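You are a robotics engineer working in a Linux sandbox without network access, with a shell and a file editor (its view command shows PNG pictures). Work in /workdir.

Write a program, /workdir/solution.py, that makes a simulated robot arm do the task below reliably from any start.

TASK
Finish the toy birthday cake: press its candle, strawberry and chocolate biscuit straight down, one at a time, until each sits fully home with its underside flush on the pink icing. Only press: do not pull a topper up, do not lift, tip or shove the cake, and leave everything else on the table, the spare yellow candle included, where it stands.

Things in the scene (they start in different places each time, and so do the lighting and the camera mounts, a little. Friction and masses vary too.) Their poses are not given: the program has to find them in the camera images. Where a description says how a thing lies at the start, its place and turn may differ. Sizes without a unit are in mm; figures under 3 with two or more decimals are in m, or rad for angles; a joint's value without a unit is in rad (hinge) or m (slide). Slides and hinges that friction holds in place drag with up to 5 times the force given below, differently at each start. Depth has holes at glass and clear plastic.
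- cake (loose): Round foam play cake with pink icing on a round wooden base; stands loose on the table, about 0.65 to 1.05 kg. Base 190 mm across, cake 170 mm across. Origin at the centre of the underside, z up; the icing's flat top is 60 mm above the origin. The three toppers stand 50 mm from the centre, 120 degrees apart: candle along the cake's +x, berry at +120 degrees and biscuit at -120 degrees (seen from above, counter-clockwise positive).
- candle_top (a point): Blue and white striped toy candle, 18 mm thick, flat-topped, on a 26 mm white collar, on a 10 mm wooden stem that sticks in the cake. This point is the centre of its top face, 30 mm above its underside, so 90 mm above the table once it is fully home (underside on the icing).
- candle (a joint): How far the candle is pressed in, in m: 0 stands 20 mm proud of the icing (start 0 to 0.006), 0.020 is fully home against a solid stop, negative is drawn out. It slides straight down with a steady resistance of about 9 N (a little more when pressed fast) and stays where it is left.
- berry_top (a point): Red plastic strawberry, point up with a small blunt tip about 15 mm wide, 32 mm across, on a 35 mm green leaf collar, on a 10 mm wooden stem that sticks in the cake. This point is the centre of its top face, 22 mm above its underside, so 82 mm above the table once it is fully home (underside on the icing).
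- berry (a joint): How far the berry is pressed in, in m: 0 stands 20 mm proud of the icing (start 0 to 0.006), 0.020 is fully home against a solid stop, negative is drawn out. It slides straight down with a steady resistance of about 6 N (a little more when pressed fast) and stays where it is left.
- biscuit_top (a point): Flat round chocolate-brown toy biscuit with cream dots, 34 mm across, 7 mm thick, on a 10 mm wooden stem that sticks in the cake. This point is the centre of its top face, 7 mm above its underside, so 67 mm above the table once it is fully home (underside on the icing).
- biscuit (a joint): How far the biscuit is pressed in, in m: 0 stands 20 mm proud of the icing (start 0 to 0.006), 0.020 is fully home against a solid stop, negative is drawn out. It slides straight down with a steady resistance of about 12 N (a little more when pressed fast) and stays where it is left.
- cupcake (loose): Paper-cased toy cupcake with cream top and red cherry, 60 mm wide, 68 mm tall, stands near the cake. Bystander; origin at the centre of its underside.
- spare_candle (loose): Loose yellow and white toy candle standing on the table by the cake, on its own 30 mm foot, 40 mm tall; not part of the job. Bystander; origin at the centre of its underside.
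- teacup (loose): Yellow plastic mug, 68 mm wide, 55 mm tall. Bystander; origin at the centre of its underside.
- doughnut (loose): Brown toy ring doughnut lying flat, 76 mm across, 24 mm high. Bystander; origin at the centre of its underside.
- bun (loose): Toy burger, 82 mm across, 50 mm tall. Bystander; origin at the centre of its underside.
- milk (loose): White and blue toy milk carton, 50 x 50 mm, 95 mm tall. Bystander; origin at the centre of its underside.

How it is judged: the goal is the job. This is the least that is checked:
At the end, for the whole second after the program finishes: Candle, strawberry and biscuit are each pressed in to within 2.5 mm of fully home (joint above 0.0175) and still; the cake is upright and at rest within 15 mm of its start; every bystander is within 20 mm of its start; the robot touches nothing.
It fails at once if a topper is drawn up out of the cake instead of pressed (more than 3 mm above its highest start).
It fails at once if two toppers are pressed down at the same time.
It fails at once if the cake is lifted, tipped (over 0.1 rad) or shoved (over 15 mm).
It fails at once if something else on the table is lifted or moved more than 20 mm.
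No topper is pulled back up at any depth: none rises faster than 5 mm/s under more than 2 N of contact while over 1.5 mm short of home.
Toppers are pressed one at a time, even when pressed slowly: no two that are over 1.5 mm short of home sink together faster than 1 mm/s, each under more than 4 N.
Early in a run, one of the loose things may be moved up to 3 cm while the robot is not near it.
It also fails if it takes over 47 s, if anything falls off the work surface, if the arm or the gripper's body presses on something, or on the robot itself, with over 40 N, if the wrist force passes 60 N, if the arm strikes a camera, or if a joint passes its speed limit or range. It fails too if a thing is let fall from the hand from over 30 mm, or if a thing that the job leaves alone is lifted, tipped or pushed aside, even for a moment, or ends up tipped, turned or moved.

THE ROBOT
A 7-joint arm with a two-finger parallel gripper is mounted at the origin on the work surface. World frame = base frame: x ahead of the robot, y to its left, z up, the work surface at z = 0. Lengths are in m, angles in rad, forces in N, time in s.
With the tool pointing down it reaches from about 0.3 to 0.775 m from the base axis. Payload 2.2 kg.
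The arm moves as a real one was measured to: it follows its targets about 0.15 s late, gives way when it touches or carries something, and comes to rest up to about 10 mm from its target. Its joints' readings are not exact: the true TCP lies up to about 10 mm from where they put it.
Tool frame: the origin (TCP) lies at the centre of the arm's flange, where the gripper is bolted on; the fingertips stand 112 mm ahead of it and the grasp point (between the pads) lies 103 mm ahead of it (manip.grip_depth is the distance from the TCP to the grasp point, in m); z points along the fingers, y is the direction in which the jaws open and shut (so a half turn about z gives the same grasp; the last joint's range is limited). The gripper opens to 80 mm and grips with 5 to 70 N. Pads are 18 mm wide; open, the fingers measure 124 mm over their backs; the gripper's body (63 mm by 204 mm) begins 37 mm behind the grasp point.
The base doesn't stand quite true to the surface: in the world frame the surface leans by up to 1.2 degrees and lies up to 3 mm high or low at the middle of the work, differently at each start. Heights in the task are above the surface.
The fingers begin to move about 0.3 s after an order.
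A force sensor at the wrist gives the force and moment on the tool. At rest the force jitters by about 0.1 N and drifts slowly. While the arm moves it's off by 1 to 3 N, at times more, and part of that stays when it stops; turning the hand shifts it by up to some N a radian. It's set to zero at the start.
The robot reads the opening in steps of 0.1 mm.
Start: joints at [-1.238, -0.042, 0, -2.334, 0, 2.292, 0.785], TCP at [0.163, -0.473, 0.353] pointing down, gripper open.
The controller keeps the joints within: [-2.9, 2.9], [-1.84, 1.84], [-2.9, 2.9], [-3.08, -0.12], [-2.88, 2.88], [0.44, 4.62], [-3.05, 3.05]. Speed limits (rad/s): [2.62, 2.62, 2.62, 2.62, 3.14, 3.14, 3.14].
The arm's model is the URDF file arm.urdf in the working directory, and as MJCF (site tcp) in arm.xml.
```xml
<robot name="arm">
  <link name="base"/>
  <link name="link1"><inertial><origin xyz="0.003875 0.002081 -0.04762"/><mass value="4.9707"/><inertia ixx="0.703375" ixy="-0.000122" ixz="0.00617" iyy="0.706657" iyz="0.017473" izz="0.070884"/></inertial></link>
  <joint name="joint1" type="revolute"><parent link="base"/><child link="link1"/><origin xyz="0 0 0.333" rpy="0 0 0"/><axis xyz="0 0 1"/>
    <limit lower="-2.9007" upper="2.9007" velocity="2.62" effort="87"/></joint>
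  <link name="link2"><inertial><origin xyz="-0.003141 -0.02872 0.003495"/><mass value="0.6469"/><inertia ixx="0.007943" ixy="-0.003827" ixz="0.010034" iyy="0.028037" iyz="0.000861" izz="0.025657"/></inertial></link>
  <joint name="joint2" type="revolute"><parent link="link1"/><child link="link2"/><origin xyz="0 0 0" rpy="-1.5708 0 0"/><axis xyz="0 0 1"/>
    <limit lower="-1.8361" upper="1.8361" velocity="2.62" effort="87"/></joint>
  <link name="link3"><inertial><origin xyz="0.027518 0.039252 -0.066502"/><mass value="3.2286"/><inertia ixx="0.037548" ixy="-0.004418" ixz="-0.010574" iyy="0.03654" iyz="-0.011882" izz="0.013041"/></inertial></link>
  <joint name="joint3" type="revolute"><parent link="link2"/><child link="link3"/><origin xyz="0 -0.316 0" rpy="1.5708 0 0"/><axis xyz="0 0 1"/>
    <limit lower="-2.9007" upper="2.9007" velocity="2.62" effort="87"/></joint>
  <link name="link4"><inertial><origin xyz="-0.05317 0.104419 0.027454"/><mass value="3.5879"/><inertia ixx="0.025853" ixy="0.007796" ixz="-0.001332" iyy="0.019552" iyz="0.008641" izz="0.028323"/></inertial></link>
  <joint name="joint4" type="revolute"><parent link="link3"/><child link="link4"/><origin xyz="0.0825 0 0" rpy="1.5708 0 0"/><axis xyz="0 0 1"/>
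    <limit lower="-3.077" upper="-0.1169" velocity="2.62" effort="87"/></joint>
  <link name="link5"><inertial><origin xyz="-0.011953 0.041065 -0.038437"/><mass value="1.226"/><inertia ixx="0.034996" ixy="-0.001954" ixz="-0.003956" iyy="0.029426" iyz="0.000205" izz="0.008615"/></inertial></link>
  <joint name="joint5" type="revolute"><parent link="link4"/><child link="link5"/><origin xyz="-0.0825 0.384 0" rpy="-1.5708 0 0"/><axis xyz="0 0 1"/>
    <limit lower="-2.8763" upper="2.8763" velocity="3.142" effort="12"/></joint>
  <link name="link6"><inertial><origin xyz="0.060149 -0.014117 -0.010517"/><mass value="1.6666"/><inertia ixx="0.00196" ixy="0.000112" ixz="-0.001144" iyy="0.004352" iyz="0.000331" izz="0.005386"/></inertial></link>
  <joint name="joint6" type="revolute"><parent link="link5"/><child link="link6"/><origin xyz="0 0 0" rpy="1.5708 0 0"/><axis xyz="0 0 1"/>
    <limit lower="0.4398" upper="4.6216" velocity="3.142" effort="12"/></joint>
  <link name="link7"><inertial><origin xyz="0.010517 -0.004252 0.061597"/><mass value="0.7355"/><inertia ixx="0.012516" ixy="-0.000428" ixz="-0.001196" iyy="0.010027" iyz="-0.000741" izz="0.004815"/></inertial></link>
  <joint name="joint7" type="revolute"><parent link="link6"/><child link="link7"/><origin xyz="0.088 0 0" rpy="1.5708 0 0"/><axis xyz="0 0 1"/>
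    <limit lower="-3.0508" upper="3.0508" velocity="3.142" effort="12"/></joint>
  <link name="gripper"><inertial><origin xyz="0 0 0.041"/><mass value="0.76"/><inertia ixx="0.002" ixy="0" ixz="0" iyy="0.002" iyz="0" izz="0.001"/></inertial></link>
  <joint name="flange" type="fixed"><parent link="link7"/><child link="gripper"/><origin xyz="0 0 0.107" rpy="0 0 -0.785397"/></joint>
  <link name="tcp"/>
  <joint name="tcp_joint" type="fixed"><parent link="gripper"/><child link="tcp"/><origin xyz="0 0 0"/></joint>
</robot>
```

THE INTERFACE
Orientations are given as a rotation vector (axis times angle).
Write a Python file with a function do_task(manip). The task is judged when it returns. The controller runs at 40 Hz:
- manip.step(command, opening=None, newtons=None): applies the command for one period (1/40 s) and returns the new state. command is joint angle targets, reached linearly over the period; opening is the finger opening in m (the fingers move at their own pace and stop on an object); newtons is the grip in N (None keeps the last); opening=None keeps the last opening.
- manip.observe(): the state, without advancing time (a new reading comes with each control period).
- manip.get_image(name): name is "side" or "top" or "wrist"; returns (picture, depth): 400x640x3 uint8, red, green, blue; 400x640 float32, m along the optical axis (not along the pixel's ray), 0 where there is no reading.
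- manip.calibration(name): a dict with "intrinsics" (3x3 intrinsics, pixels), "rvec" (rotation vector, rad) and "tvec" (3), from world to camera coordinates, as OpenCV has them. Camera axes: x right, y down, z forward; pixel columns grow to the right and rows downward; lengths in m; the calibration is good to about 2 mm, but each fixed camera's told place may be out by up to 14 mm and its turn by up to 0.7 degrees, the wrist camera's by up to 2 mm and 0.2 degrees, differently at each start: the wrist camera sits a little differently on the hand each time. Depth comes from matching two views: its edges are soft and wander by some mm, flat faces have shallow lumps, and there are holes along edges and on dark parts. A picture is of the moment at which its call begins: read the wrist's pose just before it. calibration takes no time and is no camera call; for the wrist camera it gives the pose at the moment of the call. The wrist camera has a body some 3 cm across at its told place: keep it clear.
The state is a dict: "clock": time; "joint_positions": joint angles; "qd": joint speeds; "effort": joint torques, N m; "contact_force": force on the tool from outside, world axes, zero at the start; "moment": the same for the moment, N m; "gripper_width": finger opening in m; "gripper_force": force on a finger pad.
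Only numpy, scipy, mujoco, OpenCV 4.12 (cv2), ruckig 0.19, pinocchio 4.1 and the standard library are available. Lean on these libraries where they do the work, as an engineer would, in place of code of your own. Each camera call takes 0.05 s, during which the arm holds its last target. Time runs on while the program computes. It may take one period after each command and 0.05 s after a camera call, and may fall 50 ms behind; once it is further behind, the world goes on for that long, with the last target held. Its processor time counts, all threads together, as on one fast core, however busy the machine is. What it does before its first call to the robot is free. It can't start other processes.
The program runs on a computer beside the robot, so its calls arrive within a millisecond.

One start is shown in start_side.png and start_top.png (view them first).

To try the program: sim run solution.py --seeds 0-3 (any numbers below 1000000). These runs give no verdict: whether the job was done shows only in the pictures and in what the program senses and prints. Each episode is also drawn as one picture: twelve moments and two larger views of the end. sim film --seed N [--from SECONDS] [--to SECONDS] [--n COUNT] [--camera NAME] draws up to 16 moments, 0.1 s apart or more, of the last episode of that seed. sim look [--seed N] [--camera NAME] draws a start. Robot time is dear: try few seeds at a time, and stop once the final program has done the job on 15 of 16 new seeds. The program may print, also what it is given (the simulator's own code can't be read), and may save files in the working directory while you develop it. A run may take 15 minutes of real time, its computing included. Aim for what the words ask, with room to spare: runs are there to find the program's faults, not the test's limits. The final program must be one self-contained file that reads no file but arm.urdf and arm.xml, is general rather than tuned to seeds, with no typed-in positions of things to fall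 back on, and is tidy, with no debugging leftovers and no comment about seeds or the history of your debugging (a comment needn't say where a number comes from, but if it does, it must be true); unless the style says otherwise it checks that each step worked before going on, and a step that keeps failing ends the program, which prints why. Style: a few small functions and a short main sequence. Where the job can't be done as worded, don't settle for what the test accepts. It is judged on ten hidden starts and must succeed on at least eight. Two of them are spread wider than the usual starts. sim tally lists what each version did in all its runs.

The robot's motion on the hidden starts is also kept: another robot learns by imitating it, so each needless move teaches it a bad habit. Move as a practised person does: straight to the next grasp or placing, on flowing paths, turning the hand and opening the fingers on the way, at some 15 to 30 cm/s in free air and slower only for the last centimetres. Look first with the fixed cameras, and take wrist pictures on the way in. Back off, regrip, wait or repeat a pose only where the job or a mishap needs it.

View /workdir/start_side.png

View /workdir/start_top.png

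```bash
cd /workdir; ls -la; cat arm.xml; sim --help; sim run --help; sim look --help; nproc
```

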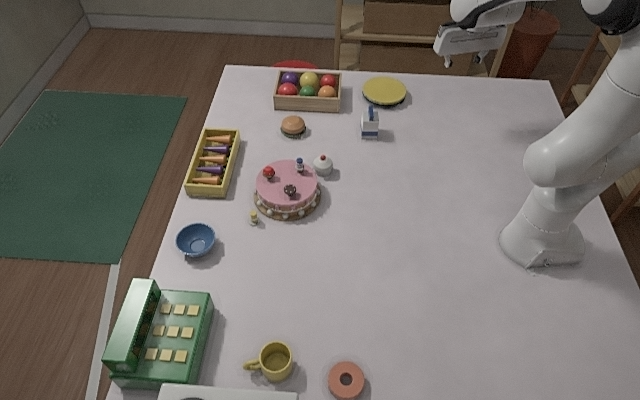

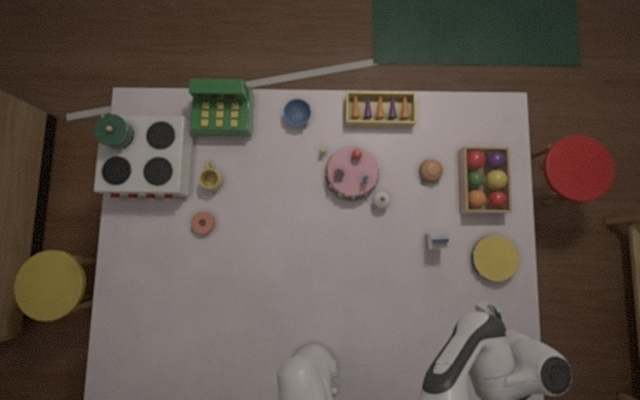

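```text
total 688
drwxr-xr-x  3 agent agent   4096 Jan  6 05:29 .
drwxr-xr-x 23 root  root    4096 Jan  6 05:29 ..
-rw-r--r--  1 agent agent   3563 Jan  1  1970 arm.urdf
-rw-r--r--  1 agent agent   2535 Jan  1  1970 arm.xml
drwxr-xr-x  2 agent agent   4096 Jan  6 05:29 pics
-rw-r--r--  1 agent agent 345650 Jan  1  1970 start_side.png
-rw-r--r--  1 agent agent 335523 Jan  1  1970 start_top.png
<mujoco model="arm">
  <compiler angle="radian" eulerseq="XYZ"/>
  <worldbody>
    <body name="link1" pos="0 0 0.333" euler="0 0 0">
      <joint name="joint1" axis="0 0 1" range="-2.9007 2.9007" armature="0.178"/>
      <inertial pos="0.003875 0.002081 -0.04762" mass="4.9707" fullinertia="0.703375 0.706657 0.070884 -0.000122 0.00617 0.017473"/>
      <body name="link2" pos="0 0 0" euler="-1.5708 0 0">
        <joint name="joint2" axis="0 0 1" range="-1.8361 1.8361" armature="0.224"/>
        <inertial pos="-0.003141 -0.02872 0.003495" mass="0.6469" fullinertia="0.007943 0.028037 0.025657 -0.003827 0.010034 0.000861"/>
        <body name="link3" pos="0 -0.316 0" euler="1.5708 0 0">
          <joint name="joint3" axis="0 0 1" range="-2.9007 2.9007" armature="0.163"/>
          <inertial pos="0.027518 0.039252 -0.066502" mass="3.2286" fullinertia="0.037548 0.03654 0.013041 -0.004418 -0.010574 -0.011882"/>
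          <body name="link4" pos="0.0825 0 0" euler="1.5708 0 0">
            <joint name="joint4" axis="0 0 1" range="-3.077 -0.1169" armature="0.0147"/>
            <inertial pos="-0.05317 0.104419 0.027454" mass="3.5879" fullinertia="0.025853 0.019552 0.028323 0.007796 -0.001332 0.008641"/>
            <body name="link5" pos="-0.0825 0.384 0" euler="-1.5708 0 0">
              <joint name="joint5" axis="0 0 1" range="-2.8763 2.8763" armature="0.0793"/>
              <inertial pos="-0.011953 0.041065 -0.038437" mass="1.226" fullinertia="0.034996 0.029426 0.008615 -0.001954 -0.003956 0.000205"/>
              <body name="link6" pos="0 0 0" euler="1.5708 0 0">
                <joint name="joint6" axis="0 0 1" range="0.4398 4.6216" armature="0.0414"/>
                <inertial pos="0.060149 -0.014117 -0.010517" mass="1.6666" fullinertia="0.00196 0.004352 0.005386 0.000112 -0.001144 0.000331"/>
                <body name="link7" pos="0.088 0 0" euler="1.5708 0 0">
                  <joint name="joint7" axis="0 0 1" range="-3.0508 3.0508" armature="0.0268"/>
                  <inertial pos="0.010517 -0.004252 0.061597" mass="0.7355" fullinertia="0.012516 0.010027 0.004815 -0.000428 -0.001196 -0.000741"/>
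                  <body name="gripper" pos="0 0 0.107" euler="0 0 -0.785397">
                    <inertial pos="0 0 0.041" mass="0.76" diaginertia="0.002 0.002 0.001"/>
                    <site name="tcp" pos="0 0 0"/>
                  </body>
                </body>
              </body>
            </body>
          </body>
        </body>
      </body>
    </body>
  </worldbody>
</mujoco>usage: sim [-h] {run,look,film,tally} ...

positional arguments:
  {run,look,film,tally}

options:
  -h, --help            show this help message and exit
usage: sim run [-h] [--seeds SEEDS] [--film] program

positional arguments:
  program

options:
  -h, --help     show this help message and exit
  --seeds SEEDS
  --film
usage: sim look [-h] [--seed SEED] [--camera CAMERA]

options:
  -h, --help       show this help message and exit
  --seed SEED
  --camera CAMERA
4
```

```bash
cd /workdir; mkdir -p dev; cat > dev/grab.py <<'E'
import numpy as np, pickle, time
def do_task(manip):
    d={}
    s=manip.observe(); print(s)
    for n in ("side","top","wrist"):
        c=manip.calibration(n); p,z=manip.get_image(n); d[n]=(p,z,c); print(n,c)
    d['s']=s
    print([a for a in dir(manip) if not a.startswith('_')], manip.grip_depth)
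    pickle.dump(d,open(f'/workdir/dev/start_{time.time_ns()}.pkl','wb'))
E
sim run dev/grab.py --seeds 0-1; for s in 2 3 4 5; do sim look --seed $s; done; sim look --seed 0 --camera wrist; ls pics dev
```

```text
seed 0: ran (1.45 s)
  peaks (forces smoothed over 0.04 s; joint_speed as a share of its limit): {'wrist_N': 0.05, 'joint_speed': 0.0}
  printed:
    {'clock': 0.0, 'joint_positions': array([-1.23810219e+00, -4.21662463e-02,  1.62967465e-04, -2.33660253e+00,
           -8.19424166e-08,  2.29239257e+00,  7.85404456e-01]), 'qd': array([-6.95636731e-04,  3.56904957e-04, -4.28768364e-04, -3.94916094e-05,
            4.33211849e-04,  1.04184165e-03,  2.50410135e-04]), 'effort': array([-1.08669622e-01, -2.68158104e+01, -1.35168666e-01,  2.12931206e+01,
            4.72557663e-01,  2.41478080e+00,  1.48321138e-02]), 'contact_force': array([0., 0., 0.]), 'moment': array([-0.00403979, -0.00261309, -0.00607649]), 'gripper_force': 0.0, 'gripper_width': 0.08053500000000001}
    side {'intrinsics': array([[451.5870909 ,   0.        , 321.61517525],
           [  0.        , 451.5870909 , 198.97294546],
           [  0.        ,   0.        ,   1.        ]]), 'rvec': array([ 0.10674717, -2.95769028,  1.0437584 ]), 'tvec': array([0.54246475, 0.10929247, 1.17462539])}
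    top {'intrinsics': array([[361.20464792,   0.        , 318.59424855],
           [  0.        , 361.20464792, 200.77133452],
           [  0.        ,   0.        ,   1.        ]]), 'rvec': array([ 2.1377046 , -2.16705279,  0.12555807]), 'tvec': array([-0.02335997,  0.56090668,  1.16744037])}
    wrist {'intrinsics': array([[346.0329324 ,   0.        , 317.86684969],
           [  0.        , 346.0329324 , 201.04839412],
           [  0.        ,   0.        ,   1.        ]]), 'rvec': array([-0.50747429,  3.01016979,  0.48168791]), 'tvec': array([0.00908476, 0.43292437, 0.49336209])}
    ['MotionError', 'calibration', 'get_image', 'grip_depth', 'observe', 'step'] 0.1034
seed 1: ran (1.45 s)
  peaks (forces smoothed over 0.04 s; joint_speed as a share of its limit): {'wrist_N': 0.05, 'joint_speed': 0.0}
  printed:
    {'clock': 0.0, 'joint_positions': array([-1.23809959e+00, -4.21659742e-02,  1.00591956e-04, -2.33660828e+00,
            6.82180183e-07,  2.29240224e+00,  7.85398745e-01]), 'qd': array([-0.00064251, -0.00022671,  0.00086871,  0.00023016,  0.00034307,
            0.00058031,  0.00054274]), 'effort': array([ 4.31339785e-01, -2.69447839e+01,  4.22012143e-01,  2.12328514e+01,
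            4.70462268e-01,  2.40546715e+00,  1.37672246e-02]), 'contact_force': array([0., 0., 0.]), 'moment': array([ 0.00599634, -0.01371934,  0.00405901]), 'gripper_force': 0.0, 'gripper_width': 0.08053500000000001}
    side {'intrinsics': array([[451.5870909 ,   0.        , 321.61517525],
           [  0.        , 451.5870909 , 198.97294546],
           [  0.        ,   0.        ,   1.        ]]), 'rvec': array([ 0.03943162, -2.95451804,  1.06016856]), 'tvec': array([0.54427923, 0.08413665, 1.20199774])}
    top {'intrinsics': array([[361.20464792,   0.        , 318.59424855],
           [  0.        , 361.20464792, 200.77133452],
           [  0.        ,   0.        ,   1.        ]]), 'rvec': array([ 2.13593645, -2.18028965,  0.12230907]), 'tvec': array([0.00329073, 0.54565934, 1.1872983 ])}
    wrist {'intrinsics': array([[346.0329324 ,   0.        , 317.86684969],
           [  0.        , 346.0329324 , 201.04839412],
           [  0.        ,   0.        ,   1.        ]]), 'rvec': array([-0.507389  ,  3.01019602,  0.48168963]), 'tvec': array([0.00908289, 0.43292441, 0.49336117])}
    ['MotionError', 'calibration', 'get_image', 'grip_depth', 'observe', 'step'] 0.1034
2 run
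picture: /workdir/pics/look_1.png
picture: /workdir/pics/look_2.png
picture: /workdir/pics/look_3.png
picture: /workdir/pics/look_4.png
picture: /workdir/pics/look_5.png
dev:
grab.py
start_1799213390131925761.pkl
start_1799213390183995928.pkl

pics:
look_1.png
look_2.png
look_3.png
look_4.png
look_5.png
```

View /workdir/pics/look_1.png

View /workdir/pics/look_2.png

View /workdir/pics/look_3.png

View /workdir/pics/look_5.png

```bash
cd /workdir; cat > dev/a.py <<'E'
import pickle,glob,cv2,numpy as np,mujoco
np.set_printoptions(precision=4,suppress=True)
m=mujoco.MjModel.from_xml_path('arm.xml');D=mujoco.MjData(m)
rows=[]
for f in sorted(glob.glob('dev/start*.pkl')):
    d=pickle.load(open(f,'rb'))
    D.qpos[:]=d['s']['joint_positions'];mujoco.mj_kinematics(m,D)
    Rt=D.site_xmat[0].reshape(3,3);pt=D.site_xpos[0];print(Rt,pt)
    r=[]
    for n in ('side','top','wrist'):
        p,z,c=d[n];R=cv2.Rodrigues(c['rvec'])[0];o=-R.T@c['tvec'];print(n,o)
        if n=='wrist':print(Rt.T@(o-pt),Rt.T@R.T)
        v,u=np.mgrid[:400,:640];K=c['intrinsics']
        P=np.dstack([(u-K[0,2])/K[0,0]*z,(v-K[1,2])/K[1,1]*z,z])@R+o
        h=cv2.applyColorMap(np.clip((P[...,2]+.02)/.14*255,0,255).astype('u1'),cv2.COLORMAP_TURBO);h[z==0]=0
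        r.append(np.vstack([p[...,::-1],h]))
    rows.append(np.hstack(r))
cv2.imwrite('dev/o.png',rows[0])
E
python dev/a.py
```

View /workdir/dev/o.png

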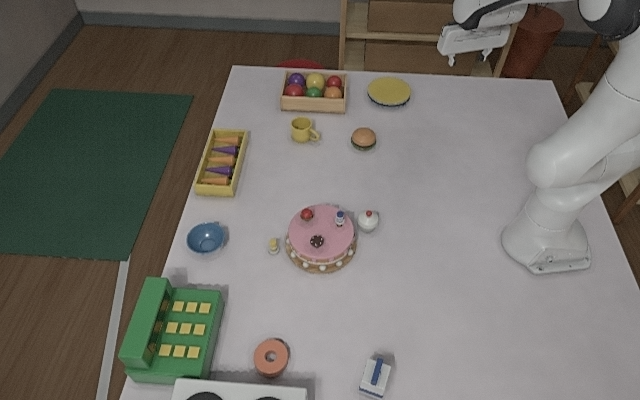

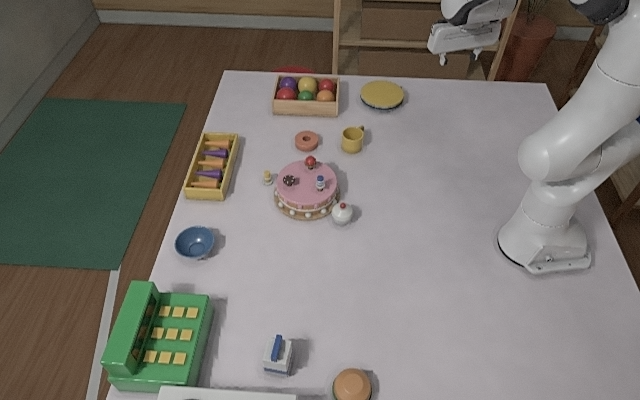

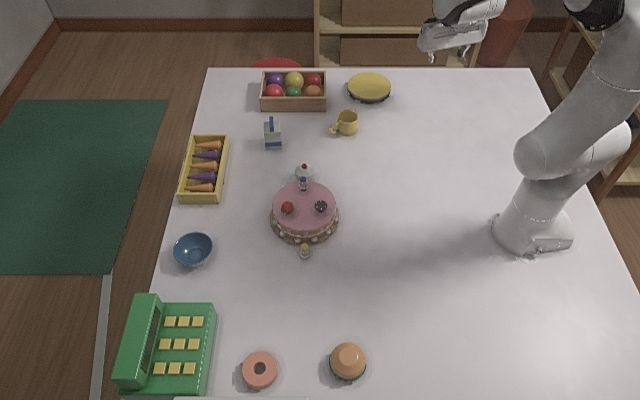

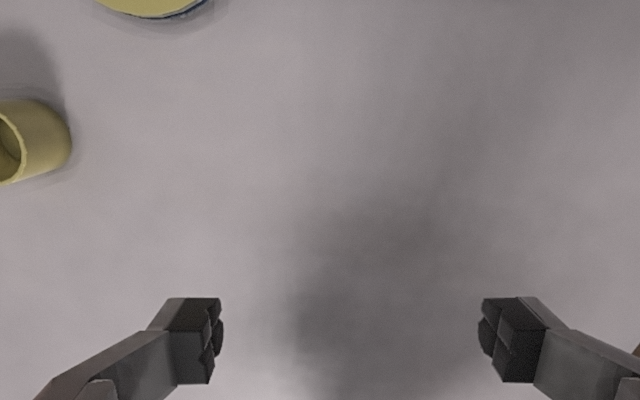

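```text
[[ 0.3267 -0.9451 -0.0007]
 [-0.9451 -0.3267  0.0019]
 [-0.002  -0.     -1.    ]] [ 0.1631 -0.4719  0.3526]
side [0.5178 0.6868 0.9727]
top [ 0.41   -0.0407  1.2281]
wrist [ 0.1933 -0.5312  0.3338]
[ 0.0659 -0.0092  0.0187] [[ 0.001  -0.9508 -0.3099]
 [ 1.      0.0013 -0.001 ]
 [ 0.0013 -0.3099  0.9508]]
[[ 0.3267 -0.9451 -0.0007]
 [-0.9451 -0.3267  0.0019]
 [-0.002  -0.     -1.    ]] [ 0.1631 -0.4719  0.3526]
side [0.5331 0.7125 0.9779]
top [ 0.4019 -0.0124  1.2433]
wrist [ 0.1933 -0.5312  0.3338]
[ 0.0659 -0.0092  0.0187] [[ 0.001  -0.9508 -0.3099]
 [ 1.      0.0013 -0.001 ]
 [ 0.0013 -0.3099  0.9508]]
```

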